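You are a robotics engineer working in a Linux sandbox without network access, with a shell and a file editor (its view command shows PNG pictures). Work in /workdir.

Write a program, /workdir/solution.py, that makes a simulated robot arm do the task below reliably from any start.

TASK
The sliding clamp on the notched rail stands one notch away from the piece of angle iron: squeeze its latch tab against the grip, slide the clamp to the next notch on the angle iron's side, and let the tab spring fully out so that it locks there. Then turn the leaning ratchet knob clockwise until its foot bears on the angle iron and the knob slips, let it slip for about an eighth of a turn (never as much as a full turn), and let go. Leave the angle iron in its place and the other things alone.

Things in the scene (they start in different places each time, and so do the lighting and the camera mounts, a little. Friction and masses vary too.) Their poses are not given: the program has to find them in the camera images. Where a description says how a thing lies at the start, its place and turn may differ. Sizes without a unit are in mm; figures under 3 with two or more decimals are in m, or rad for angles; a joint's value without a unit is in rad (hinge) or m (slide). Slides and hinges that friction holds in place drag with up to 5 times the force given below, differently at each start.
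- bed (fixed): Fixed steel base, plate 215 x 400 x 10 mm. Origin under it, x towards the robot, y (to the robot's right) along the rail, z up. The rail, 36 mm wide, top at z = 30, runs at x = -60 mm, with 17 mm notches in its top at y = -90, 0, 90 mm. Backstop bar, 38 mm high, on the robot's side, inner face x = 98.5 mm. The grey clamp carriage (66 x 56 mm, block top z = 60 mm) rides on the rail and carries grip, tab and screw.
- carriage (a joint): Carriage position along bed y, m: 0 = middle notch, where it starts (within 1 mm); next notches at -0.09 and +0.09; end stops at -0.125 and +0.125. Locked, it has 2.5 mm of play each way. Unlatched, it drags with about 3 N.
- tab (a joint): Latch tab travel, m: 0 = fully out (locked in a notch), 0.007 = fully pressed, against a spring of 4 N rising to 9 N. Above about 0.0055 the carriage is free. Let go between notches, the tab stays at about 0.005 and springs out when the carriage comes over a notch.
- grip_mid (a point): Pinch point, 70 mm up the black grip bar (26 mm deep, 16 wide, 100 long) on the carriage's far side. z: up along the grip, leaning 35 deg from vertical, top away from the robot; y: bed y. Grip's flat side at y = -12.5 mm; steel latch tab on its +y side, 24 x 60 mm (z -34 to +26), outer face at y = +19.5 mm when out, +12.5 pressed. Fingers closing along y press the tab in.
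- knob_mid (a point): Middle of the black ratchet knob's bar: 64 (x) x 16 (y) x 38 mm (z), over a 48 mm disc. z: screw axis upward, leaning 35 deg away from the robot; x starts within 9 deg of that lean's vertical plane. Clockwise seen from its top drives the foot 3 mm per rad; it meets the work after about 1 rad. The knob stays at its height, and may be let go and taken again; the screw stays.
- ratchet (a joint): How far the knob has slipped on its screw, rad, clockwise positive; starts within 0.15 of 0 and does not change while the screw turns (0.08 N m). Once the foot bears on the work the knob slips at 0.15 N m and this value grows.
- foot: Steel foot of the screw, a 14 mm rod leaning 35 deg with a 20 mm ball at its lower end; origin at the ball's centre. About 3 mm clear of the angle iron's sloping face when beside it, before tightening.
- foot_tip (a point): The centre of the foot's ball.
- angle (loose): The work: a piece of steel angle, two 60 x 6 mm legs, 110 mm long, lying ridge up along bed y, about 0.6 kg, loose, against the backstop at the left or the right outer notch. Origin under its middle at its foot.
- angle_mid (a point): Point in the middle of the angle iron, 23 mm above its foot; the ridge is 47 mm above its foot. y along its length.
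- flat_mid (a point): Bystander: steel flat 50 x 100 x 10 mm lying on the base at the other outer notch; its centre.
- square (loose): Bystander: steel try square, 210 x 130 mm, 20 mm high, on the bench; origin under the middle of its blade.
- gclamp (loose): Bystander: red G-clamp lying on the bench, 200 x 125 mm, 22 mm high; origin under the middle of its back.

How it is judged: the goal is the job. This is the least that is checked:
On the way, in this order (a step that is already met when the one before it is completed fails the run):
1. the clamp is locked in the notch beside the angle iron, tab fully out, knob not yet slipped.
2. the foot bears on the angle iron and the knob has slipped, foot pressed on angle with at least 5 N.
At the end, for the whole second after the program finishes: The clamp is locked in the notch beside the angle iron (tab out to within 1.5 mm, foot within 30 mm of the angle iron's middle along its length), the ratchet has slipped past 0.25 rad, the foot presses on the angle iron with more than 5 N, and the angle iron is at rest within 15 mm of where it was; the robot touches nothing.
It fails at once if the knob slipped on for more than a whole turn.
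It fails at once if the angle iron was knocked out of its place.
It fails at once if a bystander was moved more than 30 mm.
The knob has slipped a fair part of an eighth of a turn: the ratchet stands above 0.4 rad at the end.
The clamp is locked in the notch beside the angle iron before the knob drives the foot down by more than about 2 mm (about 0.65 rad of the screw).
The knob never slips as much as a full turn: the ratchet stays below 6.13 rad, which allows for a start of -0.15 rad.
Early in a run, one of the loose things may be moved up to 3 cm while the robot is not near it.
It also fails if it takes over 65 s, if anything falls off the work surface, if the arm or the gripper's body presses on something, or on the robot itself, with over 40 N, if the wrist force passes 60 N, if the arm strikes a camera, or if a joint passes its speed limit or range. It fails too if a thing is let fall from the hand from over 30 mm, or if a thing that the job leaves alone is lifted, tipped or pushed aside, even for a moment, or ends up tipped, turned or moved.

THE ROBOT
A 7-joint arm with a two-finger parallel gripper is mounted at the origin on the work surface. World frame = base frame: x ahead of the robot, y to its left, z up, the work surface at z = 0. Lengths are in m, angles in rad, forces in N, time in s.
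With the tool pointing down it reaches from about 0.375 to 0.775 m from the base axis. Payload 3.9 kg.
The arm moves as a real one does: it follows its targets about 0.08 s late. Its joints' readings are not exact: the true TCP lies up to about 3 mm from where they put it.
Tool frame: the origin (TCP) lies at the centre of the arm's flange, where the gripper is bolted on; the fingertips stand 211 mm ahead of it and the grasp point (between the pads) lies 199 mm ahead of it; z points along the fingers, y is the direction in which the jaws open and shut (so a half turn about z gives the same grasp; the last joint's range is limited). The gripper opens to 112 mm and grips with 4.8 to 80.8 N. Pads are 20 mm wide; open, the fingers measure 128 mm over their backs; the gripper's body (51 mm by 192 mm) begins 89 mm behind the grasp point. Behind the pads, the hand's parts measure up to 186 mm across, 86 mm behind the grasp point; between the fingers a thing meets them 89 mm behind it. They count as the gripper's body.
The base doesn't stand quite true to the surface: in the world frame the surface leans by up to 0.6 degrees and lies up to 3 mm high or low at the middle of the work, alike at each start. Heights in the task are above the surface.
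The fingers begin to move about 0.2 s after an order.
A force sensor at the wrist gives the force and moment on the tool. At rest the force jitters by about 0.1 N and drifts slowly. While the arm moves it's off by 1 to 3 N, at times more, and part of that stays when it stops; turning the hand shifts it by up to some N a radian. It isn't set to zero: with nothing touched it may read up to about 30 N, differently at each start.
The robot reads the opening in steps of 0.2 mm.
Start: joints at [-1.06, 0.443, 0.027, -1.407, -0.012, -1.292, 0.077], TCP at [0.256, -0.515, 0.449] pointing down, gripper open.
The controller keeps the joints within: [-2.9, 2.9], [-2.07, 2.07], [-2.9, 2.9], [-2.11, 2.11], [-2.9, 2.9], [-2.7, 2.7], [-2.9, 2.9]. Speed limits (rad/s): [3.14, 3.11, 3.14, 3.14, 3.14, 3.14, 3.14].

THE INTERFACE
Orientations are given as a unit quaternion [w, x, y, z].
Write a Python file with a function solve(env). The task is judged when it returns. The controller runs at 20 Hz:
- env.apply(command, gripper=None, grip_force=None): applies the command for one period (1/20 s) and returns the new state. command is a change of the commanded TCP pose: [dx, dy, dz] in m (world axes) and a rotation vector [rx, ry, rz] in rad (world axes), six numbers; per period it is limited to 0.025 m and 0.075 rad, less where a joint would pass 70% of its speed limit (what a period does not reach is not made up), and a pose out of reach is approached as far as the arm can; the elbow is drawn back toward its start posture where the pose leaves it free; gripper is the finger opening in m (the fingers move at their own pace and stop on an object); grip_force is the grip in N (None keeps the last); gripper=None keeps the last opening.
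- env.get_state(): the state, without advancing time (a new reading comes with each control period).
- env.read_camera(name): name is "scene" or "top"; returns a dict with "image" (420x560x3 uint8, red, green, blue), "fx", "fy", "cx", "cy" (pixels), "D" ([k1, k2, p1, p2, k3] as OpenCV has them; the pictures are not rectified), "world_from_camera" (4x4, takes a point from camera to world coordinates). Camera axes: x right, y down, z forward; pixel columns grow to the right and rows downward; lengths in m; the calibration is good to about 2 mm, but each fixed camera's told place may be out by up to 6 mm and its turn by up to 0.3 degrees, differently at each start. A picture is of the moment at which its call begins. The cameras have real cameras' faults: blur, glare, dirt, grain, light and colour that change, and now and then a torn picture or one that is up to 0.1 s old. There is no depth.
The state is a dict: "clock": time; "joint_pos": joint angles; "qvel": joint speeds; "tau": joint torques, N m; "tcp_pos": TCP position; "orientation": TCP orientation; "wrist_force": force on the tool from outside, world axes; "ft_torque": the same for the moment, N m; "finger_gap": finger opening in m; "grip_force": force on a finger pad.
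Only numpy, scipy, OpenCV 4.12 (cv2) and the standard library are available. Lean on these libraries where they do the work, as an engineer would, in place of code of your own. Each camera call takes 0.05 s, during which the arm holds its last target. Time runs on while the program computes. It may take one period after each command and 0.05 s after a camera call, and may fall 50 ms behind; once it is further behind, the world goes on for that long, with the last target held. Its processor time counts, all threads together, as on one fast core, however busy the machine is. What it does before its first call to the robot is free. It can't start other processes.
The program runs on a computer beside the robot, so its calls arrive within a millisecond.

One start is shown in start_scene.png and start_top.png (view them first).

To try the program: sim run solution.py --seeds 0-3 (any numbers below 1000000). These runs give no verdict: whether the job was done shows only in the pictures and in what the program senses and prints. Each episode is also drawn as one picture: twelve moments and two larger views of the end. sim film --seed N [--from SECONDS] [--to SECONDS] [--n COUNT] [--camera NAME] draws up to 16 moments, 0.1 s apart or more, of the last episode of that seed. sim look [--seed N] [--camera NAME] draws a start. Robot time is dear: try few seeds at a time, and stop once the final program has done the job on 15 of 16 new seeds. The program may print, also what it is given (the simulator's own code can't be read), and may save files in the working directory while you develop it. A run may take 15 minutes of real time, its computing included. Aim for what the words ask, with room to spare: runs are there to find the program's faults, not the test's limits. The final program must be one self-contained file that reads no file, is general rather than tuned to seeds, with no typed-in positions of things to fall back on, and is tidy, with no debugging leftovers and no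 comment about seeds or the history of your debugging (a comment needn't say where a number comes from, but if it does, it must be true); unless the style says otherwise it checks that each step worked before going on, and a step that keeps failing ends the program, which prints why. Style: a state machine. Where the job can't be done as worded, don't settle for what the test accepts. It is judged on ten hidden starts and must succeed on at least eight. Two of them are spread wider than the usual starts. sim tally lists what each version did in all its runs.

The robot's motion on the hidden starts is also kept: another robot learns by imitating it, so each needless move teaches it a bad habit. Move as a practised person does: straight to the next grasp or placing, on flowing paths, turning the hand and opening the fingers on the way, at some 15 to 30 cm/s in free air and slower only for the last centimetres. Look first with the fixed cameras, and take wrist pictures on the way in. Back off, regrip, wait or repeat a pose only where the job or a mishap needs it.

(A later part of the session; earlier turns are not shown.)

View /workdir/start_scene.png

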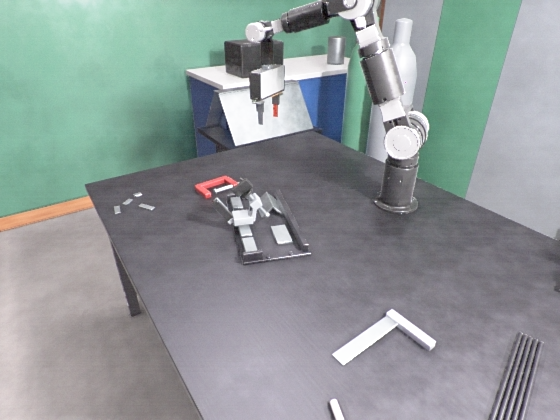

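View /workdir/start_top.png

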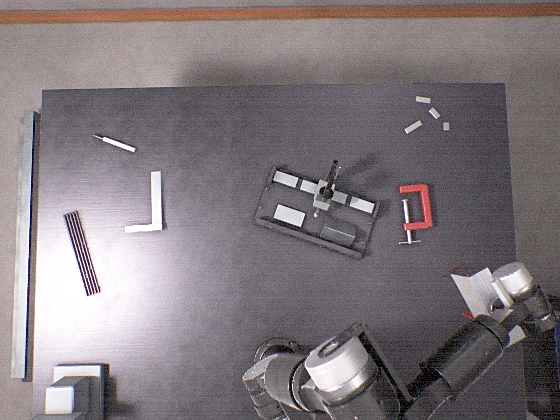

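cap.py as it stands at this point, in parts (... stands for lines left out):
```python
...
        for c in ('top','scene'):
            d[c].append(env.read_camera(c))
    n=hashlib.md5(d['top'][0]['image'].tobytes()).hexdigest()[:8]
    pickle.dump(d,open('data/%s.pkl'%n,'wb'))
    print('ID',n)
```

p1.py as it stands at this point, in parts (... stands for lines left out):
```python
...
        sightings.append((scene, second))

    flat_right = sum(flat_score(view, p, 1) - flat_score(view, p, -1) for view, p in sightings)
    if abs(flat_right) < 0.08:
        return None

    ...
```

```bash
cd /workdir; sed -i 's/abs(flat_right) < 0.08/abs(flat_right) < 0.15/' p1.py
cat > p2.py <<'E'


# ---------------------------------------------------------------- arm

DT = 0.05
TOOL_LENGTH = 0.199                         # flange to grasp point
WRIST_LENGTH = TOOL_LENGTH + 0.141          # wrist centre to grasp point
SHOULDER = np.array([0.0, 0.0, 0.277])
EASY_REACH = 0.830                          # shoulder to wrist centre; the straight arm measures 0.853
LAST_JOINT_LIMIT = 2.85
FINGER_DELAY = 0.2


def ramp(t, duration, ease):
    """Progress from 0 to 1: smooth start and stop of `ease` seconds each, steady in between."""
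    def run_up(s):
        s = max(s, 0.0)
        return s - ease / 2 if s > ease else (s - ease / np.pi * np.sin(np.pi * s / ease)) / 2
    t = min(t, duration)
    return (run_up(t) - run_up(t - duration + ease)) / (duration - ease)


def within_reach(point, hand):
    """The orientation `hand`, tipped towards the shoulder as far as the arm's reach to `point` needs."""
    arm, back = point - SHOULDER, -hand.apply(UP)
    span = np.linalg.norm(arm)
    least = np.arccos(np.clip((EASY_REACH ** 2 - span ** 2 - WRIST_LENGTH ** 2) / (2 * span * WRIST_LENGTH), -1, 1))
    tip = max(least - np.arccos(back @ arm / span), 0.0)
    return Rotation.from_rotvec(tip * unit(np.cross(arm, back))) * hand


class Arm:
    """Commands and readings in terms of the grasp point between the pads."""

    def __init__(self, env):
        self.env, self.state = env, env.get_state()
        self.point, self.hand = self.measured()
        self.forces = [self.state["wrist_force"]]
        self.zero = self.forces[0]

    def measured(self):
        hand = Rotation.from_quat(self.state["orientation"], scalar_first=True)
        return self.state["tcp_pos"] + hand.apply(TOOL_LENGTH * UP), hand

    @property
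    def force(self):
        return self.state["wrist_force"] - self.zero

    @property
    def gap(self):
        return self.state["finger_gap"]

    def tare(self, count=3):
        self.zero = np.mean(self.forces[-count:], axis=0)

    def step(self, point=None, hand=None, gap=None, grip=None):
        point = self.point if point is None else point
        hand = self.hand if hand is None else hand
        move = point - self.point - TOOL_LENGTH * (hand.apply(UP) - self.hand.apply(UP))
        self.state = self.env.apply(np.r_[move, (hand * self.hand.inv()).as_rotvec()], gap, grip)
        self.point, self.hand = point, hand
        self.forces.append(self.state["wrist_force"])

    def glide(self, legs, hand, turn_time, gap=None, force_limit=15.0):
        """Overlapping straight legs (shift, start, duration, ease) while the hand turns to `hand`."""
        start, first = self.point, self.hand
        turn = (hand * first.inv()).as_rotvec()
        end = max(turn_time, *(begin + duration for _, begin, duration, _ in legs))
        for t in DT * np.arange(1, np.ceil(end / DT) + 1):
            point = start + sum(shift * ramp(t - begin, duration, ease) for shift, begin, duration, ease in legs)
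            self.step(point, Rotation.from_rotvec(turn * ramp(t, turn_time, 0.4 * turn_time)) * first, gap)
            if np.linalg.norm(self.force) > force_limit:
                return False
        return True


# ---------------------------------------------------------------- the job

class State(Enum):
    LOOK = auto()
    REACH_GRIP = auto()
    SQUEEZE = auto()
    SLIDE = auto()
    LATCH = auto()
    REACH_KNOB = auto()
    TAKE_KNOB = auto()
    TIGHTEN = auto()
    LET_GO = auto()
    DONE = auto()


OPEN_GAP = 0.058
SQUEEZE_FORCE = 30.0
KNOB_FORCE = 20.0
SLIP = np.pi / 4


class Job:
    def __init__(self, env):
        self.env, self.arm = env, Arm(env)

    def run(self):
        state = State.LOOK
        while state is not State.DONE:
            state = getattr(self, state.name.lower())()

    def on_bed(self, local):
        return self.origin + self.bed.apply(local)

    def look(self):
        shots = [[self.env.read_camera(name) for name in ("top", "scene")] for _ in range(3)]
        found = survey(*[View(series) for series in zip(*shots)])
        self.origin, yaw, self.side = found
        self.bed = yawed(yaw)
        self.rail = self.bed.apply([0, 1, 0])
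        self.upright = self.bed * Rotation.from_rotvec([0, np.pi, 0])
        self.leaning = self.bed * Rotation.from_rotvec([0, np.pi - LEAN, 0])
        print(found)
        return State.REACH_GRIP

    def reach_grip(self):
        arm = self.arm
        way = self.on_bed(GRIP_MID + [0, GRIP_FLAT_Y + WIDTH_TAB_OUT / 2, 0]) - arm.point
        across, down = way * [1, 1, 0], way * UP
        time = np.linalg.norm(across) / 0.28 + 0.8
        legs = [(across, 0, time, 0.8), (down, time - 0.75, 1.5, 0.7)]
        if not arm.glide(legs, self.upright, time - 0.3, OPEN_GAP):
            raise Failure("bump")
        return State.SQUEEZE

    def squeeze(self):
        arm = self.arm
        speed, order = 0.03, arm.gap
        for k in range(60):
            order -= speed * DT
            arm.step(gap=order, grip=SQUEEZE_FORCE)
            if k <= 4:
                arm.tare(2)
            push = arm.force @ self.rail
            if abs(push) > 1.2 or arm.gap <= WIDTH_TAB_OUT:
                break
        off = -np.sign(push) * max(arm.gap - WIDTH_TAB_OUT, 0) / 2
        print('touch', arm.state['clock'], push, arm.gap, off)
        start = arm.point
        shift = -off + (WIDTH_TAB_IN - WIDTH_TAB_OUT) / 2
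        self.origin = self.origin - off * self.rail
        for k in range(1, 15):
            arm.step(start + shift * ramp(k * DT, 0.4, 0.15) * self.rail, gap=WIDTH_TAB_IN - 0.004)
        return State.SLIDE

    def slide(self):
        arm = self.arm
        start, give = arm.point, np.zeros(3)
        for t in DT * np.arange(1, 29):
            f = arm.force - (arm.force @ self.rail) * self.rail
            give += 0.0002 * DT * f
            arm.step(start + give + self.side * NOTCH_PITCH * ramp(t, 1.3, 0.5) * self.rail)
        return State.LATCH

    def latch(self):
        arm = self.arm
        start = arm.point
        for k in range(1, 21):
            arm.step(start + (min(arm.gap, 0.032) - WIDTH_TAB_IN) / 2 * self.rail, gap=WIDTH_TAB_IN + k * 0.001)
        return State.REACH_KNOB

    def reach_knob(self):
        arm = self.arm
        self.axis = -self.leaning.apply(UP)
        knob = self.on_bed(KNOB_MID + [0, self.side * NOTCH_PITCH, 0]) + 0.002 * self.axis
        hand = within_reach(knob, self.leaning)
        print('tip', np.degrees((hand * self.leaning.inv()).magnitude()))
        arm.tare()
        if not arm.glide([(knob - arm.point + 0.012 * self.axis, 0, 1.2, 0.5), (-0.012 * self.axis, 0.8, 0.7, 0.35)], hand, 1.4, 0.05):
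            raise Failure("bump")
        return State.TAKE_KNOB

    def take_knob(self):
        arm = self.arm
        for k in range(20):
            arm.step(arm.point + 0.0003 * DT * arm.force * (k > 4), gap=0.008, grip=KNOB_FORCE)
            if k <= 4:
                arm.tare(2)
        return State.TIGHTEN

    def tighten(self):
        arm = self.arm
        first = arm.hand
        for t in DT * np.arange(1, 65):
            a = 2.0 * ramp(t, 3.2, 0.4)
            arm.step(arm.point + 0.0004 * DT * arm.force, first * yawed(a))
        return State.LET_GO

    def let_go(self):
        arm = self.arm
        for k in range(8):
            arm.step(gap=0.05)
        end = arm.point + 0.05 * self.axis
        arm.glide([(end - arm.point, 0, 0.8, 0.4)], within_reach(end, arm.hand), 0.8)
        return State.DONE


def solve(env):
    try:
        Job(env).run()
    except Failure as failure:
        print(f"Stopped: {failure}")
E
cat > wrap.py <<'E'

import pickle, hashlib, sys
_solve = solve
class _Env:
    def __init__(s, env): s.e=env; s.log=[]; s.shots=[]
    def get_state(s): return s.e.get_state()
    def read_camera(s, n):
        r=s.e.read_camera(n); s.shots.append((n,r)); return r
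    def apply(s, c, g=None, f=None):
        st=s.e.apply(c,g,f); fr=sys._getframe(); name=''; job=None
        while fr:
            o=fr.f_locals.get('self')
            if type(o).__name__=='Job' and fr.f_code.co_name.upper() in State.__members__: name=fr.f_code.co_name; job=o
            fr=fr.f_back
        s.job=job or getattr(s,'job',None)
        s.log.append(dict(st,name=name,cmd=np.array(c),g=g,f=f,zero=s.job.arm.zero,point=s.job.arm.point)); return st
def solve(env):
    e=_Env(env)
    try: _solve(e)
    finally:
        n=hashlib.md5(e.shots[0][1]['image'].tobytes()).hexdigest()[:8]
        j=getattr(e,'job',None)
        pickle.dump(dict(log=e.log,shots=e.shots,end=[env.read_camera(c) for c in ('top','scene')],bed=j and j.bed.as_matrix(),origin=j and j.origin,side=j and j.side),open('data/%s.pkl'%n,'wb')); print('ID',n)
E
cat > go.sh <<'E'
cat p1.py p2.py > solution.py; cat solution.py wrap.py > dev.py
sim run dev.py --seeds $1 > o.txt; grep -v ' ID ' o.txt
awk '/^seed/{s=$2; sub(":","",s)} / ID /{print "mv data/"$2".pkl data/r"s".pkl"}' o.txt | sh
E
cat > show.py <<'E'
import pickle,sys,numpy as np
from scipy.spatial.transform import Rotation as Rot
np.set_printoptions(precision=1,suppress=True,linewidth=220,floatmode='fixed',sign=' ')
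d=pickle.load(open(f'data/r{sys.argv[1]}.pkl','rb'));B=d['bed'];L=d['log']
names=sys.argv[2].split(',') if len(sys.argv)>2 else None
for k,s in enumerate(L):
    if names and s['name'] not in names: continue
    R=Rot.from_quat(s['orientation'],scalar_first=True);p=s['tcp_pos']+R.apply([0,0,.199])
    print('%5.2f %-7s'%(s['clock'],s['name'][:7]),B.T@(p-d['origin'])*1000,'e',B.T@(s['point']-p)*1000,'F',B.T@(s['wrist_force']-s['zero']),'T',np.round(R.inv().apply(s['ft_torque'])*1000).astype(int),'gap %.1f/%s gf %.1f q4 %.2f q7 %.2f'%(s['finger_gap']*1000,s['g'] and round(s['g']*1000,1),s['grip_force'],s['joint_pos'][3],s['joint_pos'][6]))
E
sh go.sh 2; python3 show.py 2 | tail -n +75
```

```text
seed 2: ran (16.1 s)
  peaks (forces smoothed over 0.04 s; joint_speed as a share of its limit): {'wrist_N': 17.65, 'joint_speed': 0.31}
  printed:
    (array([0.46879238, 0.02389963, 0.        ]), np.float64(2.761823616812015), np.float64(-1.0))
    touch 4.7 2.698090202603874 0.04379 -0.005895000000000001
    tip 0.0
seed 2 drawn, picture: /workdir/pics/film_18_2.png
1 run
 4.05 squeeze [-133.3   -2.0  103.8] e [ 0.3 -0.4 -0.8] F [-0.9  0.0 -0.1] T [327   9 -33] gap 58.0/56.5 gf 0.0 q4 -1.59 q7 0.49
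 4.10 squeeze [-132.9   -1.9  103.6] e [-0.1 -0.5 -0.6] F [ 0.1  0.3  0.2] T [331   9 -35] gap 58.0/55.0 gf 0.0 q4 -1.59 q7 0.48
 4.15 squeeze [-132.5   -1.8  103.4] e [-0.5 -0.6 -0.4] F [ 0.8  0.1  0.3] T [333  14 -37] gap 58.0/53.5 gf 0.0 q4 -1.59 q7 0.48
 4.20 squeeze [-132.1   -1.7  103.2] e [-0.9 -0.7 -0.2] F [ 0.5 -0.1  0.2] T [325  18 -23] gap 58.0/52.0 gf 0.0 q4 -1.59 q7 0.48
 4.25 squeeze [-131.8   -1.6  102.9] e [-1.2 -0.8  0.1] F [-0.3 -0.3 -0.1] T [330  18 -28] gap 57.1/50.5 gf 0.0 q4 -1.59 q7 0.48
 4.30 squeeze [-131.4   -1.5  102.6] e [-1.6 -0.9  0.4] F [-0.5 -0.1 -0.2] T [323  12 -37] gap 55.7/49.0 gf 0.0 q4 -1.59 q7 0.48
 4.35 squeeze [-131.4   -1.5  102.5] e [-1.6 -0.9  0.5] F [-0.1 -0.0 -0.4] T [318  -7 -32] gap 54.4/47.5 gf 0.0 q4 -1.58 q7 0.48
 4.40 squeeze [-131.7   -1.6  102.7] e [-1.3 -0.8  0.3] F [-0.4 -0.1 -0.3] T [319  10 -37] gap 52.9/46.0 gf 0.0 q4 -1.58 q7 0.48
 4.45 squeeze [-132.1   -1.8  102.9] e [-0.9 -0.6  0.1] F [-0.3 -0.6 -0.0] T [326  17 -30] gap 51.3/44.5 gf 0.0 q4 -1.58 q7 0.47
 4.50 squeeze [-132.4   -1.9  103.1] e [-0.6 -0.5 -0.1] F [ 0.2 -0.6  0.2] T [323  19 -23] gap 49.8/43.0 gf 0.0 q4 -1.58 q7 0.47
 4.55 squeeze [-132.6   -2.0  103.2] e [-0.4 -0.4 -0.2] F [-0.2 -0.3 -0.0] T [329  10 -32] gap 48.3/41.5 gf 0.0 q4 -1.58 q7 0.47
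 4.60 squeeze [-132.8   -2.1  103.3] e [-0.2 -0.3 -0.3] F [-0.2 -0.2  0.1] T [319  10 -26] gap 46.8/40.0 gf 0.0 q4 -1.58 q7 0.47
 4.65 squeeze [-132.9   -2.1  103.4] e [-0.1 -0.3 -0.4] F [-0.4 -0.0 -0.0] T [325  18 -28] gap 45.3/38.5 gf 0.0 q4 -1.58 q7 0.47
 4.70 squeeze [-133.0   -1.8  103.4] e [-0.0 -0.6 -0.4] F [ 0.6  2.7  0.0] T [-141 -231    7] gap 43.8/37.0 gf 1.0 q4 -1.58 q7 0.47
 4.75 squeeze [-133.0   -1.1  103.4] e [ 0.0 -1.3 -0.4] F [ 1.5  3.3  1.2] T [-438 -360   25] gap 42.4/21.0 gf 1.7 q4 -1.58 q7 0.47
 4.80 squeeze [-133.1   -0.6  103.4] e [ 0.1 -1.8 -0.4] F [ 2.2  4.5  1.0] T [-721 -546   47] gap 40.9/21.0 gf 2.4 q4 -1.58 q7 0.47
 4.85 squeeze [-133.1   -0.3  103.4] e [ 0.1 -1.8 -0.4] F [ 2.2  4.7  1.1] T [-771 -525   41] gap 39.4/21.0 gf 2.5 q4 -1.58 q7 0.46
 4.90 squeeze [-133.1    0.1  103.4] e [ 0.1 -1.8 -0.4] F [ 1.9  5.0  1.0] T [-764 -467   28] gap 37.9/21.0 gf 2.5 q4 -1.58 q7 0.46
 4.95 squeeze [-133.1    0.6  103.4] e [ 0.1 -1.8 -0.4] F [ 1.9  5.4  0.7] T [-839 -410   23] gap 34.6/21.0 gf 2.7 q4 -1.58 q7 0.46
 5.00 squeeze [-133.1    0.8  103.4] e [ 0.1 -1.5 -0.4] F [ 3.2 -8.1 -2.4] T [2065 -718   41] gap 29.4/21.0 gf 9.1 q4 -1.58 q7 0.46
 5.05 squeeze [-133.1   -1.3  103.4] e [ 0.1  1.0 -0.4] F [-1.0 -1.5 -4.2] T [239 317 -39] gap 24.5/21.0 gf 26.0 q4 -1.58 q7 0.46
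 5.10 squeeze [-133.1   -1.3  103.4] e [ 0.1  1.2 -0.4] F [ 0.5 -2.7 -2.0] T [ 750 -215   31] gap 24.5/21.0 gf 30.0 q4 -1.57 q7 0.46
 5.15 squeeze [-133.1   -1.3  103.4] e [ 0.1  1.3 -0.4] F [-0.1 -2.3 -2.9] T [649 -27  64] gap 24.5/21.0 gf 30.0 q4 -1.57 q7 0.45
 5.20 squeeze [-133.1   -1.3  103.4] e [ 0.1  1.3 -0.4] F [ 0.0 -3.0 -2.9] T [766 -51  75] gap 24.5/21.0 gf 30.0 q4 -1.57 q7 0.45
 5.25 squeeze [-133.1   -1.3  103.4] e [ 0.1  1.3 -0.4] F [ 0.2 -3.3 -2.8] T [852 -90  80] gap 24.5/21.0 gf 30.0 q4 -1.57 q7 0.45
 5.30 squeeze [-133.1   -1.2  103.4] e [ 0.1  1.2 -0.4] F [ 0.3 -3.7 -3.2] T [ 952 -123   76] gap 24.5/21.0 gf 30.0 q4 -1.57 q7 0.45
 5.35 squeeze [-133.1   -1.2  103.4] e [ 0.1  1.2 -0.4] F [ 0.4 -4.1 -3.2] T [1035 -144   75] gap 24.5/21.0 gf 30.0 q4 -1.57 q7 0.45
 5.40 squeeze [-133.1   -1.2  103.4] e [ 0.1  1.2 -0.4] F [ 0.6 -4.5 -3.5] T [1123 -179   78] gap 24.5/21.0 gf 30.0 q4 -1.57 q7 0.45
 5.45 slide   [-133.1   -1.2  103.4] e [ 0.1  1.2 -0.4] F [ 0.7 -4.7 -3.6] T [1168 -225   73] gap 24.5/None gf 30.0 q4 -1.57 q7 0.45
 5.50 slide   [-133.1   -1.1  103.4] e [ 0.1  1.1 -0.4] F [ 1.5 -4.3 -3.0] T [1134 -348   59] gap 24.5/None gf 30.0 q4 -1.57 q7 0.45
 5.55 slide   [-133.1   -1.1  103.4] e [ 0.1  0.8 -0.5] F [ 2.3 -3.6 -2.2] T [ 987 -558   40] gap 24.5/None gf 30.0 q4 -1.57 q7 0.45
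 5.60 slide   [-133.1   -1.2  103.4] e [ 0.2 -0.0 -0.5] F [ 5.1 -1.4  0.4] T [  486 -1152     3] gap 24.5/None gf 30.0 q4 -1.57 q7 0.45
 5.65 slide   [-133.1   -1.2  103.4] e [ 0.2 -1.5 -0.5] F [ 4.0  2.5 -0.9] T [-260 -903   51] gap 24.5/None gf 29.9 q4 -1.57 q7 0.45
 5.70 slide   [-133.1   -1.5  103.4] e [ 0.2 -3.7 -0.5] F [ 3.2  6.6 -0.5] T [-994 -775   -8] gap 24.3/None gf 30.0 q4 -1.57 q7 0.45
 5.75 slide   [-133.1   -2.9  103.4] e [ 0.3 -5.4 -0.5] F [ 3.8  7.4 -0.2] T [-994 -914  -74] gap 24.3/None gf 30.0 q4 -1.56 q7 0.45
 5.80 slide   [-133.1   -6.0  103.4] e [ 0.3 -6.5 -0.6] F [ 4.3  6.9 -0.2] T [-956 -976 -109] gap 24.3/None gf 30.0 q4 -1.56 q7 0.46
 5.85 slide   [-133.1  -10.3  103.4] e [ 0.3 -6.9 -0.6] F [ 4.7  7.5  0.3] T [-915 -986 -109] gap 24.3/None gf 30.0 q4 -1.56 q7 0.47
 5.90 slide   [-133.1  -15.4  103.4] e [ 0.3 -7.1 -0.6] F [ 4.1  7.0  0.4] T [-857 -988 -100] gap 24.3/None gf 30.0 q4 -1.55 q7 0.47
 5.95 slide   [-133.1  -21.0  103.4] e [ 0.4 -7.1 -0.6] F [ 4.7  6.4 -0.4] T [-841 -979 -100] gap 24.3/None gf 30.0 q4 -1.54 q7 0.48
 6.00 slide   [-133.1  -26.7  103.4] e [ 0.4 -7.0 -0.6] F [ 4.4  6.5  0.2] T [-838 -956 -104] gap 24.3/None gf 30.0 q4 -1.54 q7 0.49
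 6.05 slide   [-133.1  -32.4  103.4] e [ 0.5 -6.9 -0.6] F [ 5.6  6.0  1.8] T [-838 -932 -114] gap 24.3/None gf 30.0 q4 -1.53 q7 0.50
 6.10 slide   [-133.1  -38.1  103.5] e [ 0.5 -6.9 -0.6] F [ 4.7  6.0  0.1] T [-849 -902 -126] gap 24.3/None gf 30.0 q4 -1.52 q7 0.51
 6.15 slide   [-133.0  -43.7  103.5] e [ 0.5 -6.9 -0.6] F [ 4.5  5.0  0.2] T [-865 -869 -158] gap 24.5/None gf 30.0 q4 -1.52 q7 0.51
 6.20 slide   [-133.0  -49.3  103.5] e [ 0.6 -6.9 -0.6] F [ 3.5  5.3  0.0] T [-885 -853 -183] gap 24.5/None gf 30.0 q4 -1.51 q7 0.52
 6.25 slide   [-133.0  -54.9  103.5] e [ 0.6 -7.0 -0.6] F [ 3.6  6.9  0.7] T [-896 -832 -204] gap 24.5/None gf 30.0 q4 -1.50 q7 0.53
 6.30 slide   [-133.0  -60.4  103.5] e [ 0.6 -7.1 -0.6] F [ 2.7  5.8  0.4] T [-894 -831 -229] gap 24.5/None gf 30.0 q4 -1.49 q7 0.54
 6.35 slide   [-133.0  -65.8  103.5] e [ 0.7 -7.0 -0.6] F [ 4.6  4.2  0.8] T [-865 -835 -244] gap 24.5/None gf 30.0 q4 -1.49 q7 0.55
 6.40 slide   [-133.0  -70.9  103.5] e [ 0.7 -6.7 -0.6] F [ 4.2  5.9  0.8] T [-838 -840 -258] gap 24.5/None gf 30.0 q4 -1.48 q7 0.55
 6.45 slide   [-133.0  -75.4  103.5] e [ 0.7 -6.2 -0.6] F [ 3.3  4.9  1.8] T [-797 -812 -242] gap 24.5/None gf 30.0 q4 -1.47 q7 0.56
 6.50 slide   [-133.0  -79.3  103.5] e [ 0.8 -5.6 -0.6] F [ 3.3  5.4  1.5] T [-766 -798 -244] gap 24.5/None gf 30.0 q4 -1.47 q7 0.57
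 6.55 slide   [-133.0  -82.4  103.5] e [ 0.8 -4.8 -0.6] F [ 2.5  4.5  1.0] T [-747 -741 -211] gap 24.5/None gf 30.0 q4 -1.46 q7 0.57
 6.60 slide   [-133.0  -84.7  103.5] e [ 0.8 -4.1 -0.5] F [ 3.0  5.5  0.8] T [-735 -669 -179] gap 24.5/None gf 30.0 q4 -1.46 q7 0.57
 6.65 slide   [-133.0  -86.3  103.5] e [ 0.8 -3.3 -0.5] F [ 2.6  4.9  0.2] T [-738 -609 -133] gap 24.5/None gf 30.0 q4 -1.46 q7 0.57
 6.70 slide   [-133.0  -87.3  103.5] e [ 0.9 -2.7 -0.5] F [ 1.7  4.5 -0.0] T [-762 -530  -95] gap 24.5/None gf 30.0 q4 -1.46 q7 0.57
 6.75 slide   [-133.0  -87.8  103.5] e [ 0.9 -2.2 -0.5] F [ 0.9  4.3 -0.3] T [-761 -408  -45] gap 24.5/None gf 30.0 q4 -1.46 q7 0.57
 6.80 slide   [-133.0  -87.9  103.5] e [ 0.9 -2.1 -0.5] F [ 1.8  4.0 -0.5] T [-584 -614  -37] gap 24.5/None gf 30.0 q4 -1.46 q7 0.57
 6.85 latch   [-133.0  -87.9  103.5] e [ 0.9 -2.1 -0.5] F [ 2.1  4.7 -0.5] T [-684 -657  -28] gap 24.5/26.0 gf 30.0 q4 -1.46 q7 0.57
 6.90 latch   [-133.0  -87.9  103.5] e [ 0.9 -2.3 -0.6] F [ 1.9  4.9 -1.1] T [-721 -591   -3] gap 24.5/27.0 gf 30.0 q4 -1.45 q7 0.57
 6.95 latch   [-133.0  -87.9  103.5] e [ 0.9 -2.3 -0.6] F [ 2.5  4.3 -0.7] T [-540 -731   -2] gap 24.5/28.0 gf 30.0 q4 -1.45 q7 0.57
 7.00 latch   [-133.0  -87.9  103.5] e [ 0.9 -2.3 -0.6] F [ 2.2  4.9 -0.6] T [-657 -655   11] gap 24.3/29.0 gf 30.0 q4 -1.45 q7 0.57
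 7.05 latch   [-133.0  -87.9  103.5] e [ 0.9 -2.4 -0.5] F [ 2.6  4.9 -0.4] T [-580 -634   29] gap 25.5/30.0 gf 6.8 q4 -1.45 q7 0.57
 7.10 latch   [-133.0  -87.8  103.5] e [ 0.9 -2.5 -0.5] F [ 2.9  4.5 -0.4] T [-505 -671   26] gap 26.6/31.0 gf 6.2 q4 -1.45 q7 0.57
 7.15 latch   [-133.0  -87.7  103.5] e [ 0.9 -2.1 -0.5] F [ 2.3  4.2 -1.0] T [-507 -596   -3] gap 27.6/32.0 gf 5.5 q4 -1.45 q7 0.57
 7.20 latch   [-133.0  -87.3  103.5] e [ 0.9 -1.9 -0.5] F [ 3.7  4.8 -1.5] T [-567 -807    9] gap 28.5/33.0 gf 4.7 q4 -1.45 q7 0.57
 7.25 latch   [-133.0  -86.9  103.5] e [ 0.9 -1.8 -0.5] F [ 4.5  4.9 -2.3] T [-561 -896   23] gap 29.6/34.0 gf 4.1 q4 -1.45 q7 0.57
 7.30 latch   [-133.0  -86.6  103.5] e [ 1.0 -1.6 -0.5] F [ 4.5  4.8 -3.0] T [-577 -975   41] gap 30.5/35.0 gf 3.3 q4 -1.45 q7 0.57
 7.35 latch   [-133.1  -86.3  103.5] e [ 1.1 -1.4 -0.6] F [ 4.4  4.5 -3.0] T [-600 -837   55] gap 31.6/36.0 gf 2.6 q4 -1.45 q7 0.57
 7.40 latch   [-133.4  -86.1  103.7] e [ 1.3 -1.1 -0.7] F [-0.3  0.3 -0.4] T [206   4 -10] gap 32.5/37.0 gf 0.4 q4 -1.45 q7 0.57
 7.45 latch   [-133.2  -86.2  103.6] e [ 1.2 -0.5 -0.6] F [ 0.1  0.2 -0.6] T [310  -5 -20] gap 33.5/38.0 gf 0.0 q4 -1.45 q7 0.57
 7.50 latch   [-133.1  -86.3  103.6] e [ 1.1 -0.2 -0.6] F [ 0.2  0.0 -0.6] T [326   5 -22] gap 34.4/39.0 gf 0.0 q4 -1.45 q7 0.57
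 7.55 latch   [-133.3  -86.4  103.6] e [ 1.3 -0.1 -0.6] F [-0.0  0.2 -0.4] T [333  13 -20] gap 35.5/40.0 gf 0.0 q4 -1.45 q7 0.56
 7.60 latch   [-133.3  -86.6  103.6] e [ 1.2  0.1 -0.6] F [-0.0  0.1 -0.2] T [325   5 -23] gap 36.4/41.0 gf 0.0 q4 -1.45 q7 0.56
 7.65 latch   [-133.2  -86.7  103.6] e [ 1.2  0.2 -0.7] F [ 0.1  0.3 -0.5] T [334   9 -18] gap 37.4/42.0 gf 0.0 q4 -1.45 q7 0.56
 7.70 latch   [-133.1  -86.8  103.6] e [ 1.1  0.3 -0.7] F [ 0.0  0.0 -0.7] T [339  15 -13] gap 38.5/43.0 gf 0.0 q4 -1.45 q7 0.56
 7.75 latch   [-133.1  -86.9  103.6] e [ 1.0  0.4 -0.7] F [ 0.0  0.2 -0.8] T [343  17 -23] gap 39.4/44.0 gf 0.0 q4 -1.45 q7 0.56
 7.80 latch   [-133.0  -86.9  103.7] e [ 1.0  0.4 -0.7] F [ 0.1  0.2 -0.6] T [331  13 -25] gap 40.5/45.0 gf 0.0 q4 -1.45 q7 0.56
 7.85 reach_k [-133.0  -86.9  103.7] e [ 0.9  0.4 -0.7] F [ 0.1  0.1  0.0] T [328  12 -26] gap 41.5/50.0 gf 0.0 q4 -1.45 q7 0.56
 7.90 reach_k [-132.9  -86.8  103.7] e [ 0.9  0.3 -0.7] F [ 0.2  0.3  0.0] T [335  13 -22] gap 42.4/50.0 gf 0.0 q4 -1.45 q7 0.56
 7.95 reach_k [-132.8  -86.9  103.7] e [ 1.1  0.4 -0.4] F [-0.0  0.5  0.3] T [321  26 -23] gap 43.5/50.0 gf 0.0 q4 -1.45 q7 0.56
 8.00 reach_k [-132.1  -87.1  103.6] e [ 1.1  0.5  0.4] F [-1.0 -0.5  0.7] T [386  94 -29] gap 44.4/50.0 gf 0.0 q4 -1.45 q7 0.56
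 8.05 reach_k [-129.6  -86.4  104.3] e [-0.0 -0.2  1.1] F [ 0.2 -0.5  0.3] T [309   4 -37] gap 47.3/50.0 gf 0.0 q4 -1.45 q7 0.56
 8.10 reach_k [-127.2  -86.1  106.5] e [-0.3 -0.6  0.9] F [-1.0  0.2  1.4] T [298  25 -38] gap 49.1/50.0 gf 0.0 q4 -1.44 q7 0.55
 8.15 reach_k [-124.8  -86.4  109.8] e [ 0.2 -0.5  0.4] F [-0.8  1.1  0.6] T [323  50 -40] gap 49.7/50.0 gf 0.0 q4 -1.43 q7 0.55
 8.20 reach_k [-121.6  -87.0  113.7] e [ 0.7 -0.1  0.1] F [-0.6  0.4  0.5] T [333  79 -38] gap 49.8/50.0 gf 0.0 q4 -1.42 q7 0.55
 8.25 reach_k [-117.7  -87.6  117.9] e [ 1.0  0.3  0.0] F [-0.3 -0.7  0.1] T [332  90 -50] gap 50.0/50.0 gf 0.0 q4 -1.40 q7 0.54
 8.30 reach_k [-113.2  -88.0  122.5] e [ 1.2  0.5  0.1] F [ 0.5 -0.7  0.2] T [337 114 -55] gap 50.0/50.0 gf 0.0 q4 -1.38 q7 0.54
 8.35 reach_k [-108.4  -88.4  127.3] e [ 1.4  0.7  0.2] F [ 0.1 -0.6  0.3] T [335 136 -62] gap 50.0/50.0 gf 0.0 q4 -1.36 q7 0.53
 8.40 reach_k [-103.6  -88.7  132.2] e [ 1.5  0.7  0.2] F [-1.0 -0.6  0.1] T [327 171 -84] gap 50.0/50.0 gf 0.0 q4 -1.33 q7 0.53
 8.45 reach_k [-98.7 -89.0 137.0] e [ 1.7  0.8  0.2] F [-2.2  1.0 -0.3] T [318 201 -85] gap 50.0/50.0 gf 0.0 q4 -1.30 q7 0.52
 8.50 reach_k [-93.8 -89.2 141.7] e [ 1.8  0.7  0.4] F [-1.3  1.1 -0.2] T [ 326  243 -106] gap 50.0/50.0 gf 0.0 q4 -1.28 q7 0.52
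 8.55 reach_k [-88.8 -89.5 146.5] e [ 1.8  0.7  0.6] F [-1.1 -1.1 -0.4] T [ 319  272 -109] gap 50.0/50.0 gf 0.0 q4 -1.25 q7 0.52
 8.60 reach_k [-83.9 -89.7 151.2] e [ 1.8  0.7  0.7] F [-1.3 -0.3 -1.1] T [ 308  290 -119] gap 50.0/50.0 gf 0.0 q4 -1.22 q7 0.52
 8.65 reach_k [-79.0 -90.0 155.9] e [ 1.7  0.7  0.6] F [-0.7  0.3  0.3] T [ 304  316 -127] gap 50.0/50.0 gf 0.0 q4 -1.20 q7 0.52
 8.70 reach_k [-74.5 -90.3 160.3] e [ 1.5  0.8  0.3] F [-0.7 -0.1 -0.0] T [ 311  331 -140] gap 50.0/50.0 gf 0.0 q4 -1.17 q7 0.52
 8.75 reach_k [-70.6 -90.6 164.1] e [ 1.2  0.9 -0.1] F [-1.3 -0.5 -0.7] T [ 303  348 -156] gap 50.0/50.0 gf 0.0 q4 -1.15 q7 0.52
 8.80 reach_k [-67.2 -90.8 167.0] e [ 1.0  1.1 -0.6] F [-0.6  0.1  1.7] T [ 291  387 -162] gap 50.0/50.0 gf 0.0 q4 -1.12 q7 0.53
 8.85 reach_k [-64.4 -91.0 168.8] e [ 0.8  1.1 -1.0] F [ 0.3  0.4  1.2] T [ 292  419 -160] gap 50.0/50.0 gf 0.0 q4 -1.10 q7 0.53
 8.90 reach_k [-62.1 -91.1 169.3] e [ 0.7  1.2 -1.2] F [-0.4 -0.5  0.8] T [ 285  450 -176] gap 50.0/50.0 gf 0.0 q4 -1.08 q7 0.53
 8.95 reach_k [-60.3 -91.2 168.9] e [ 0.5  1.2 -1.2] F [ 0.4  0.2 -0.2] T [ 285  491 -176] gap 50.0/50.0 gf 0.0 q4 -1.06 q7 0.53
 9.00 reach_k [-58.9 -91.1 167.6] e [ 0.3  1.1 -1.1] F [ 0.7  0.4  0.4] T [ 285  514 -180] gap 50.0/50.0 gf 0.0 q4 -1.05 q7 0.54
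 9.05 reach_k [-57.7 -91.1 166.1] e [ 0.1  1.1 -0.9] F [-0.5  0.3  0.3] T [ 272  545 -181] gap 50.0/50.0 gf 0.0 q4 -1.04 q7 0.54
 9.10 reach_k [-56.6 -91.0 164.6] e [-0.1  1.0 -0.7] F [-0.2  0.2 -0.0] T [ 269  555 -187] gap 50.0/50.0 gf 0.0 q4 -1.03 q7 0.54
 9.15 reach_k [-55.9 -90.9 163.3] e [-0.2  0.9 -0.4] F [-1.1  0.6 -0.7] T [ 271  560 -197] gap 50.0/50.0 gf 0.0 q4 -1.03 q7 0.54
 9.20 reach_k [-55.4 -90.8 162.6] e [-0.2  0.8 -0.4] F [-0.3 -0.1 -1.0] T [ 277  557 -187] gap 50.0/50.0 gf 0.0 q4 -1.03 q7 0.54
 9.25 reach_k [-55.4 -90.7 162.5] e [ 0.2  0.7 -0.7] F [-0.3 -0.0 -0.2] T [ 269  530 -191] gap 50.0/50.0 gf 0.0 q4 -1.03 q7 0.54
 9.30 reach_k [-55.6 -90.6 162.5] e [ 0.4  0.6 -0.8] F [-0.4  0.2 -0.2] T [ 273  550 -203] gap 50.0/50.0 gf 0.0 q4 -1.03 q7 0.54
 9.35 take_kn [-55.7 -90.5 162.5] e [ 0.5  0.5 -0.9] F [-0.4 -0.1  0.1] T [ 267  551 -192] gap 50.0/8.0 gf 0.0 q4 -1.03 q7 0.54
 9.40 take_kn [-55.7 -90.4 162.5] e [ 0.6  0.4 -0.9] F [ 0.3 -0.1  0.2] T [ 271  544 -201] gap 50.0/8.0 gf 0.0 q4 -1.03 q7 0.54
 9.45 take_kn [-55.8 -90.4 162.6] e [ 0.7  0.4 -0.9] F [ 0.1  0.1 -0.0] T [ 272  544 -186] gap 50.0/8.0 gf 0.0 q4 -1.03 q7 0.54
 9.50 take_kn [-55.8 -90.4 162.6] e [ 0.7  0.4 -0.9] F [-0.1  0.1 -0.0] T [ 269  541 -194] gap 50.0/8.0 gf 0.0 q4 -1.03 q7 0.54
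 9.55 take_kn [-55.9 -90.4 162.6] e [ 0.7  0.4 -1.0] F [ 0.1  0.1  0.1] T [ 263  541 -186] gap 47.3/8.0 gf 0.0 q4 -1.03 q7 0.54
 9.60 take_kn [-55.9 -90.4 162.6] e [ 0.8  0.4 -1.0] F [-0.0  0.2  0.1] T [ 272  548 -186] gap 42.3/8.0 gf 0.0 q4 -1.03 q7 0.54
 9.65 take_kn [-55.9 -90.4 162.6] e [ 0.8  0.4 -1.0] F [-0.0  0.1  0.2] T [ 270  543 -190] gap 36.4/8.0 gf 0.0 q4 -1.03 q7 0.54
 9.70 take_kn [-55.9 -90.5 162.6] e [ 0.8  0.5 -1.0] F [-0.0  0.0  0.2] T [ 265  550 -192] gap 30.4/8.0 gf 0.0 q4 -1.03 q7 0.54
 9.75 take_kn [-55.9 -90.5 162.6] e [ 0.8  0.5 -1.0] F [-0.0  0.0  0.3] T [ 260  547 -189] gap 24.2/8.0 gf 0.0 q4 -1.03 q7 0.54
 9.80 take_kn [-55.8 -91.2 162.7] e [ 0.6  1.2 -1.0] F [-1.7 -8.1 -0.6] T [1723 1001 -101] gap 18.0/8.0 gf 4.8 q4 -1.03 q7 0.54
 9.85 take_kn [-55.8 -90.9 162.7] e [ 0.7  1.0 -1.0] F [-1.9 -1.3 -1.0] T [  419  1054   128] gap 17.7/8.0 gf 19.7 q4 -1.03 q7 0.54
 9.90 take_kn [-55.8 -90.9 162.7] e [ 0.7  0.8 -1.0] F [-1.5 -1.5 -1.3] T [ 561  980  136] gap 17.7/8.0 gf 19.7 q4 -1.03 q7 0.54
 9.95 take_kn [-55.9 -90.9 162.7] e [ 0.7  0.8 -1.0] F [-1.3 -1.7 -1.4] T [ 643  937  136] gap 17.7/8.0 gf 19.7 q4 -1.03 q7 0.54
10.00 take_kn [-55.9 -90.9 162.7] e [ 0.6  0.7 -1.1] F [-1.3 -1.7 -1.2] T [ 663  918  129] gap 17.7/8.0 gf 19.7 q4 -1.03 q7 0.54
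10.05 take_kn [-55.8 -90.9 162.7] e [ 0.6  0.8 -1.1] F [-2.0 -0.4 -1.0] T [  369  1042   133] gap 17.7/8.0 gf 19.7 q4 -1.03 q7 0.54
10.10 take_kn [-55.8 -90.9 162.7] e [ 0.6  0.7 -1.1] F [-1.6 -0.6 -1.0] T [ 410  898  139] gap 17.7/8.0 gf 19.8 q4 -1.03 q7 0.54
10.15 take_kn [-55.9 -91.0 162.6] e [ 0.6  0.7 -1.1] F [-1.5 -0.2 -0.6] T [ 336  810  129] gap 17.7/8.0 gf 19.8 q4 -1.03 q7 0.54
10.20 take_kn [-55.9 -91.0 162.6] e [ 0.5  0.7 -1.1] F [-1.2 -0.1 -0.0] T [ 338  716  141] gap 17.7/8.0 gf 19.8 q4 -1.03 q7 0.54
10.25 take_kn [-55.9 -91.0 162.6] e [ 0.5  0.7 -1.1] F [-1.2 -0.3 -0.2] T [ 369  673  146] gap 17.7/8.0 gf 19.8 q4 -1.03 q7 0.54
10.30 take_kn [-55.9 -90.9 162.6] e [ 0.5  0.7 -1.1] F [-0.8 -1.3 -1.1] T [ 580  710  143] gap 17.7/8.0 gf 19.8 q4 -1.03 q7 0.54
10.35 tighten [-55.8 -90.9 162.6] e [ 0.5  0.7 -1.1] F [-2.0 -1.9  0.5] T [ 696  788  140] gap 17.7/None gf 19.8 q4 -1.03 q7 0.54
10.40 tighten [-55.8 -90.9 162.6] e [ 0.5  0.6 -1.1] F [-2.0 -2.1  0.7] T [ 753  771  125] gap 17.7/None gf 19.7 q4 -1.03 q7 0.54
10.45 tighten [-55.8 -90.9 162.5] e [ 0.4  0.6 -1.0] F [-3.4 -2.5  4.6] T [ 817  488   95] gap 17.7/None gf 19.5 q4 -1.03 q7 0.55
10.50 tighten [-55.8 -90.9 162.5] e [ 0.3  0.5 -1.0] F [-5.9 -3.6  8.6] T [ 1087   512     7] gap 17.5/None gf 19.0 q4 -1.03 q7 0.55
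10.55 tighten [-55.7 -90.8 162.5] e [ 0.2  0.4 -0.9] F [-7.3 -4.8 10.4] T [1312  421  -89] gap 17.4/None gf 18.6 q4 -1.03 q7 0.56
10.60 tighten [-55.6 -90.5 162.5] e [-0.1 -0.0 -0.7] F [-5.8 -7.0 12.2] T [1803 -115 -132] gap 17.1/None gf 18.7 q4 -1.03 q7 0.58
10.65 tighten [-55.5 -89.6 162.6] e [-0.3 -1.0 -0.6] F [-4.1 -9.3  9.4] T [2294 -328 -127] gap 16.6/None gf 19.1 q4 -1.03 q7 0.60
10.70 tighten [-55.4 -89.7 162.7] e [-0.6 -1.0 -0.5] F [-2.2 -9.1  9.1] T [2051 -485 -160] gap 16.2/None gf 19.6 q4 -1.03 q7 0.63
10.75 tighten [-55.3 -89.8 162.8] e [-0.7 -1.1 -0.3] F [-2.3 -7.9  7.6] T [2058 -336 -316] gap 16.0/None gf 19.9 q4 -1.02 q7 0.66
10.80 tighten [-55.3 -89.9 162.8] e [-0.7 -1.2 -0.1] F [-1.5 -7.0  7.5] T [2036 -378 -295] gap 16.0/None gf 19.9 q4 -1.02 q7 0.69
10.85 tighten [-55.4 -90.0 162.7] e [-0.7 -1.2  0.0] F [-1.4 -6.6  6.6] T [2048 -389 -306] gap 16.0/None gf 19.9 q4 -1.02 q7 0.72
10.90 tighten [-55.4 -90.1 162.7] e [-0.7 -1.2  0.2] F [-1.6 -7.0  6.7] T [2042 -386 -300] gap 16.0/None gf 19.9 q4 -1.02 q7 0.76
10.95 tighten [-55.4 -90.3 162.7] e [-0.7 -1.2  0.3] F [-1.7 -6.9  5.0] T [2057 -388 -309] gap 16.0/None gf 20.0 q4 -1.01 q7 0.79
11.00 tighten [-55.4 -90.4 162.7] e [-0.7 -1.2  0.5] F [-1.2 -6.9  4.0] T [2077 -374 -311] gap 16.0/None gf 20.0 q4 -1.01 q7 0.82
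11.05 tighten [-55.5 -90.5 162.7] e [-0.7 -1.2  0.6] F [-0.8 -7.6  4.5] T [2076 -392 -296] gap 16.0/None gf 20.0 q4 -1.01 q7 0.86
11.10 tighten [-55.5 -90.7 162.7] e [-0.7 -1.3  0.7] F [-0.0 -6.6  3.3] T [2088 -403 -304] gap 16.0/None gf 20.0 q4 -1.01 q7 0.89
11.15 tighten [-55.6 -90.8 162.6] e [-0.7 -1.3  0.8] F [-0.5 -7.3  2.5] T [2099 -413 -304] gap 16.0/None gf 20.0 q4 -1.01 q7 0.92
11.20 tighten [-55.6 -90.9 162.6] e [-0.6 -1.3  0.9] F [-1.1 -7.1  2.9] T [2111 -415 -294] gap 16.0/None gf 20.0 q4 -1.01 q7 0.96
11.25 tighten [-55.7 -91.0 162.6] e [-0.6 -1.3  1.0] F [-0.5 -6.3  1.8] T [2124 -428 -295] gap 16.0/None gf 20.0 q4 -1.00 q7 0.99
11.30 tighten [-55.7 -91.1 162.6] e [-0.6 -1.3  1.1] F [-0.8 -6.5  1.8] T [2139 -451 -308] gap 16.0/None gf 20.0 q4 -1.00 q7 1.02
11.35 tighten [-55.8 -91.3 162.5] e [-0.5 -1.4  1.1] F [-0.5 -6.1  0.4] T [2150 -473 -295] gap 16.0/None gf 20.0 q4 -1.00 q7 1.06
11.40 tighten [-55.8 -91.4 162.5] e [-0.5 -1.4  1.2] F [-1.3 -6.1  1.5] T [2166 -494 -296] gap 16.0/None gf 20.0 q4 -1.00 q7 1.09
11.45 tighten [-55.9 -91.5 162.4] e [-0.4 -1.4  1.3] F [-1.4 -6.6  1.3] T [2187 -524 -295] gap 16.0/None gf 20.0 q4 -1.00 q7 1.13
11.50 tighten [-56.0 -91.6 162.4] e [-0.4 -1.4  1.3] F [-1.1 -6.4 -0.1] T [2198 -549 -298] gap 16.0/None gf 20.0 q4 -1.00 q7 1.16
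11.55 tighten [-56.0 -91.7 162.3] e [-0.4 -1.4  1.4] F [-1.5 -6.2  0.4] T [2210 -561 -286] gap 16.0/None gf 20.0 q4 -0.99 q7 1.19
11.60 tighten [-56.1 -91.8 162.3] e [-0.3 -1.5  1.5] F [-1.4 -6.1 -0.3] T [2209 -599 -293] gap 16.0/None gf 20.0 q4 -0.99 q7 1.23
11.65 tighten [-56.2 -91.9 162.2] e [-0.3 -1.5  1.5] F [-1.9 -5.8 -0.7] T [2219 -635 -285] gap 16.0/None gf 20.0 q4 -0.99 q7 1.26
11.70 tighten [-56.2 -92.0 162.2] e [-0.2 -1.5  1.6] F [-1.6 -6.4 -0.6] T [2239 -665 -289] gap 16.0/None gf 20.0 q4 -0.99 q7 1.30
11.75 tighten [-56.3 -92.1 162.1] e [-0.2 -1.5  1.6] F [-2.2 -6.7 -0.2] T [2229 -697 -282] gap 16.0/None gf 20.0 q4 -0.99 q7 1.33
11.80 tighten [-56.4 -92.2 162.1] e [-0.1 -1.6  1.6] F [-1.4 -5.7  0.3] T [2195 -728 -266] gap 16.0/None gf 20.0 q4 -0.99 q7 1.36
11.85 tighten [-56.5 -92.2 162.0] e [-0.1 -1.6  1.7] F [-2.7 -5.2 -0.6] T [2231 -727 -267] gap 16.0/None gf 20.0 q4 -0.98 q7 1.40
11.90 tighten [-56.6 -92.3 162.0] e [-0.0 -1.7  1.8] F [-1.9 -5.5 -0.6] T [2242 -750 -266] gap 16.0/None gf 20.0 q4 -0.98 q7 1.43
11.95 tighten [-56.7 -92.4 161.9] e [ 0.0 -1.7  1.8] F [-2.4 -5.9 -0.2] T [2261 -790 -260] gap 16.0/None gf 20.0 q4 -0.98 q7 1.47
12.00 tighten [-56.8 -92.5 161.9] e [ 0.1 -1.7  1.9] F [-2.4 -5.1 -1.2] T [2264 -817 -268] gap 16.0/None gf 20.0 q4 -0.98 q7 1.50
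12.05 tighten [-56.8 -92.5 161.8] e [ 0.1 -1.8  1.9] F [-2.3 -5.4 -2.0] T [2281 -852 -255] gap 16.0/None gf 20.0 q4 -0.98 q7 1.53
12.10 tighten [-56.9 -92.6 161.7] e [ 0.2 -1.8  2.0] F [-1.9 -5.7 -2.6] T [2271 -886 -233] gap 16.0/None gf 20.0 q4 -0.98 q7 1.57
12.15 tighten [-57.0 -92.7 161.7] e [ 0.2 -1.9  2.0] F [-2.6 -6.2 -2.6] T [2270 -906 -240] gap 16.0/None gf 20.0 q4 -0.98 q7 1.60
12.20 tighten [-57.1 -92.7 161.6] e [ 0.3 -1.9  2.0] F [-3.4 -4.6 -2.1] T [2251 -939 -242] gap 16.0/None gf 20.0 q4 -0.97 q7 1.64
12.25 tighten [-57.2 -92.8 161.5] e [ 0.3 -2.0  2.0] F [-3.6 -5.0 -2.8] T [2251 -965 -238] gap 16.0/None gf 20.0 q4 -0.97 q7 1.67
12.30 tighten [-57.3 -92.8 161.4] e [ 0.3 -2.0  2.1] F [-3.1 -4.8 -2.2] T [ 2245 -1006  -227] gap 16.0/None gf 20.0 q4 -0.97 q7 1.71
12.35 tighten [-57.4 -92.9 161.4] e [ 0.4 -2.1  2.1] F [-2.8 -5.0 -2.1] T [ 2226 -1040  -218] gap 16.0/None gf 20.0 q4 -0.97 q7 1.74
12.40 tighten [-57.5 -92.9 161.3] e [ 0.4 -2.2  2.1] F [-2.5 -5.3 -2.1] T [ 2223 -1070  -209] gap 16.0/None gf 20.0 q4 -0.97 q7 1.78
12.45 tighten [-57.7 -92.9 161.2] e [ 0.5 -2.2  2.1] F [-3.2 -4.6 -2.4] T [ 2213 -1074  -212] gap 16.0/None gf 20.0 q4 -0.97 q7 1.81
12.50 tighten [-57.8 -93.0 161.2] e [ 0.5 -2.3  2.2] F [-4.1 -3.4 -3.1] T [ 2200 -1088  -209] gap 16.0/None gf 20.0 q4 -0.97 q7 1.84
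12.55 tighten [-57.9 -93.0 161.1] e [ 0.6 -2.4  2.2] F [-3.7 -3.6 -3.3] T [ 2202 -1120  -209] gap 16.0/None gf 20.0 q4 -0.97 q7 1.88
12.60 tighten [-58.0 -93.0 161.0] e [ 0.6 -2.4  2.2] F [-3.0 -3.4 -3.4] T [ 2187 -1164  -191] gap 16.0/None gf 20.0 q4 -0.97 q7 1.91
12.65 tighten [-58.1 -93.0 160.9] e [ 0.6 -2.5  2.2] F [-3.6 -3.7 -2.3] T [ 2154 -1176  -193] gap 16.0/None gf 20.0 q4 -0.96 q7 1.95
12.70 tighten [-58.2 -93.0 160.9] e [ 0.7 -2.5  2.2] F [-3.9 -3.1 -2.2] T [ 2146 -1227  -192] gap 16.0/None gf 20.0 q4 -0.96 q7 1.98
12.75 tighten [-58.3 -93.0 160.8] e [ 0.7 -2.6  2.2] F [-4.2 -4.1 -2.7] T [ 2139 -1180  -196] gap 16.0/None gf 20.0 q4 -0.96 q7 2.02
12.80 tighten [-58.4 -93.0 160.7] e [ 0.8 -2.7  2.3] F [-3.6 -4.1 -3.0] T [ 2129 -1254  -221] gap 16.0/None gf 20.0 q4 -0.96 q7 2.05
12.85 tighten [-58.5 -93.0 160.6] e [ 0.8 -2.8  2.3] F [-3.4 -4.3 -2.5] T [ 2103 -1243  -230] gap 16.0/None gf 20.0 q4 -0.96 q7 2.09
12.90 tighten [-58.6 -93.0 160.6] e [ 0.8 -2.9  2.3] F [-3.4 -3.3 -3.5] T [ 2104 -1285  -248] gap 16.0/None gf 20.0 q4 -0.96 q7 2.12
12.95 tighten [-58.8 -93.0 160.5] e [ 0.9 -3.0  2.3] F [-4.7 -2.4 -3.2] T [ 2092 -1269  -263] gap 16.0/None gf 20.0 q4 -0.96 q7 2.16
13.00 tighten [-58.9 -93.0 160.4] e [ 0.9 -3.0  2.3] F [-4.3 -2.4 -3.7] T [ 2080 -1303  -288] gap 16.0/None gf 20.0 q4 -0.96 q7 2.19
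13.05 tighten [-59.0 -92.9 160.4] e [ 0.9 -3.1  2.3] F [-4.5 -3.0 -3.1] T [ 2059 -1328  -302] gap 16.0/None gf 20.0 q4 -0.96 q7 2.23
13.10 tighten [-59.1 -92.9 160.3] e [ 1.0 -3.2  2.3] F [-4.9 -2.9 -3.3] T [ 2027 -1350  -339] gap 16.0/None gf 20.0 q4 -0.95 q7 2.26
13.15 tighten [-59.2 -92.9 160.3] e [ 1.0 -3.3  2.3] F [-5.4 -2.2 -3.0] T [ 2004 -1354  -369] gap 16.0/None gf 20.0 q4 -0.95 q7 2.29
13.20 tighten [-59.3 -92.9 160.2] e [ 1.0 -3.4  2.3] F [-5.1 -1.7 -3.9] T [ 1977 -1348  -394] gap 16.0/None gf 20.0 q4 -0.95 q7 2.33
13.25 tighten [-59.4 -92.8 160.1] e [ 1.0 -3.4  2.3] F [-4.4 -2.8 -2.9] T [ 1905 -1376  -408] gap 16.0/None gf 20.0 q4 -0.95 q7 2.36
13.30 tighten [-59.5 -92.8 160.1] e [ 1.0 -3.5  2.3] F [-4.1 -2.3 -2.8] T [ 1838 -1406  -406] gap 16.0/None gf 20.0 q4 -0.95 q7 2.39
13.35 tighten [-59.6 -92.8 160.0] e [ 1.0 -3.6  2.3] F [-5.1 -1.3 -4.0] T [ 1873 -1363  -408] gap 16.0/None gf 20.0 q4 -0.95 q7 2.41
13.40 tighten [-59.6 -92.8 160.0] e [ 0.9 -3.6  2.2] F [-5.5 -0.5 -3.9] T [ 2062 -1372  -402] gap 16.0/None gf 20.0 q4 -0.95 q7 2.43
13.45 tighten [-59.6 -92.8 160.0] e [ 0.8 -3.7  2.2] F [-5.8  0.5 -4.2] T [ 2308 -1319  -405] gap 16.0/None gf 20.0 q4 -0.95 q7 2.44
13.50 tighten [-59.6 -92.9 159.9] e [ 0.7 -3.6  2.1] F [-8.4  2.9 -0.9] T [2540 -730 -414] gap 16.0/None gf 20.1 q4 -0.95 q7 2.45
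13.55 let_go  [-59.6 -92.9 159.8] e [ 0.6 -3.5  2.1] F [-9.7  3.7  4.7] T [2175 -383 -410] gap 16.0/50.0 gf 20.1 q4 -0.95 q7 2.46
13.60 let_go  [-59.6 -92.9 159.8] e [ 0.5 -3.5  2.2] F [-11.1   4.0   8.6] T [1924 -235 -381] gap 16.0/50.0 gf 20.0 q4 -0.95 q7 2.46
13.65 let_go  [-59.6 -92.9 159.7] e [ 0.5 -3.5  2.3] F [-11.8   3.5  11.8] T [1627  -77 -348] gap 16.0/50.0 gf 20.0 q4 -0.95 q7 2.46
13.70 let_go  [-59.6 -92.9 159.7] e [ 0.6 -3.5  2.3] F [-12.0   3.6  14.4] T [1344   59 -340] gap 16.0/50.0 gf 20.0 q4 -0.95 q7 2.46
13.75 let_go  [-58.9 -93.8 159.3] e [-0.2 -2.6  2.7] F [-0.0  0.9 -0.2] T [ 674 -213   25] gap 18.7/50.0 gf 0.0 q4 -0.95 q7 2.47
13.80 let_go  [-58.0 -95.0 159.0] e [-1.0 -1.4  3.0] F [ 0.3  0.5 -0.1] T [ 654 -258   32] gap 23.7/50.0 gf 0.0 q4 -0.95 q7 2.47
13.85 let_go  [-57.5 -95.4 158.6] e [-1.5 -1.0  3.4] F [-0.2  0.7 -0.4] T [ 681 -266   23] gap 29.4/50.0 gf 0.0 q4 -0.95 q7 2.47
13.90 let_go  [-57.2 -95.5 158.5] e [-1.8 -1.0  3.5] F [-0.1  0.2  0.0] T [ 686 -260   22] gap 35.6/50.0 gf 0.0 q4 -0.95 q7 2.47
13.95 let_go  [-57.2 -95.5 159.1] e [-1.9 -1.0  2.9] F [ 0.2  0.3 -0.0] T [ 687 -255   24] gap 41.8/None gf 0.0 q4 -0.96 q7 2.48
14.00 let_go  [-57.3 -95.5 160.0] e [-1.7 -1.0  2.1] F [ 0.6  0.9 -0.2] T [ 689 -239   17] gap 47.0/None gf 0.0 q4 -0.96 q7 2.48
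14.05 let_go  [-57.8 -95.5 161.0] e [-1.6 -0.9  1.5] F [ 0.1  0.3  0.3] T [ 672 -236   23] gap 48.9/None gf 0.0 q4 -0.96 q7 2.48
14.10 let_go  [-58.2 -95.5 161.7] e [-2.0 -0.9  1.9] F [-0.1  0.4  0.2] T [ 665 -226   23] gap 49.7/None gf 0.0 q4 -0.96 q7 2.48
14.15 let_go  [-58.9 -95.4 163.1] e [-2.7 -1.0  2.6] F [-0.0  0.3 -0.4] T [ 683 -251   24] gap 49.8/None gf 0.0 q4 -0.95 q7 2.48
14.20 let_go  [-60.7 -95.4 166.3] e [-3.1 -1.0  2.4] F [ 0.9  0.9 -0.5] T [ 689 -242   30] gap 50.0/None gf 0.0 q4 -0.94 q7 2.49
14.25 let_go  [-63.6 -95.6 171.3] e [-2.9 -0.8  1.4] F [ 0.7  0.5 -0.6] T [ 691 -250   30] gap 50.0/None gf 0.0 q4 -0.93 q7 2.49
14.30 let_go  [-67.3 -95.9 177.4] e [-2.5 -0.6  0.0] F [-0.1 -1.0 -0.7] T [ 692 -238   25] gap 50.0/None gf 0.0 q4 -0.91 q7 2.50
14.35 let_go  [-71.1 -96.0 184.1] e [-2.2 -0.4 -1.6] F [ 0.2  1.1 -0.3] T [ 666 -233   17] gap 50.0/None gf 0.0 q4 -0.89 q7 2.50
14.40 let_go  [-74.9 -96.0 190.2] e [-2.0 -0.4 -2.7] F [-0.7  1.1 -0.5] T [ 670 -234   13] gap 50.0/None gf 0.0 q4 -0.87 q7 2.51
14.45 let_go  [-78.5 -96.0 195.5] e [-1.7 -0.4 -3.3] F [ 0.0  0.6  0.6] T [ 673 -230   20] gap 50.0/None gf 0.0 q4 -0.84 q7 2.51
14.50 let_go  [-81.6 -96.0 199.8] e [-1.4 -0.4 -3.6] F [-0.1  0.8  0.4] T [ 679 -234    6] gap 50.0/None gf 0.0 q4 -0.82 q7 2.52
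14.55 let_go  [-84.1 -96.0 203.2] e [-1.0 -0.4 -3.9] F [ 0.7  0.5 -0.1] T [ 686 -235   17] gap 50.0/None gf 0.0 q4 -0.81 q7 2.52
14.60 let_go  [-85.9 -96.0 205.5] e [-0.6 -0.4 -4.2] F [ 0.3  0.1  1.2] T [ 675 -229   25] gap 50.0/None gf 0.0 q4 -0.79 q7 2.53
14.65 let_go  [-87.1 -96.1 206.5] e [-0.3 -0.4 -4.1] F [-0.0  0.2  0.9] T [ 675 -231   26] gap 50.0/None gf 0.0 q4 -0.78 q7 2.53
14.70 let_go  [-87.6 -96.1 206.5] e [-0.1 -0.4 -3.6] F [-0.3  0.5  0.4] T [ 681 -241   18] gap 50.0/None gf 0.0 q4 -0.78 q7 2.53
```

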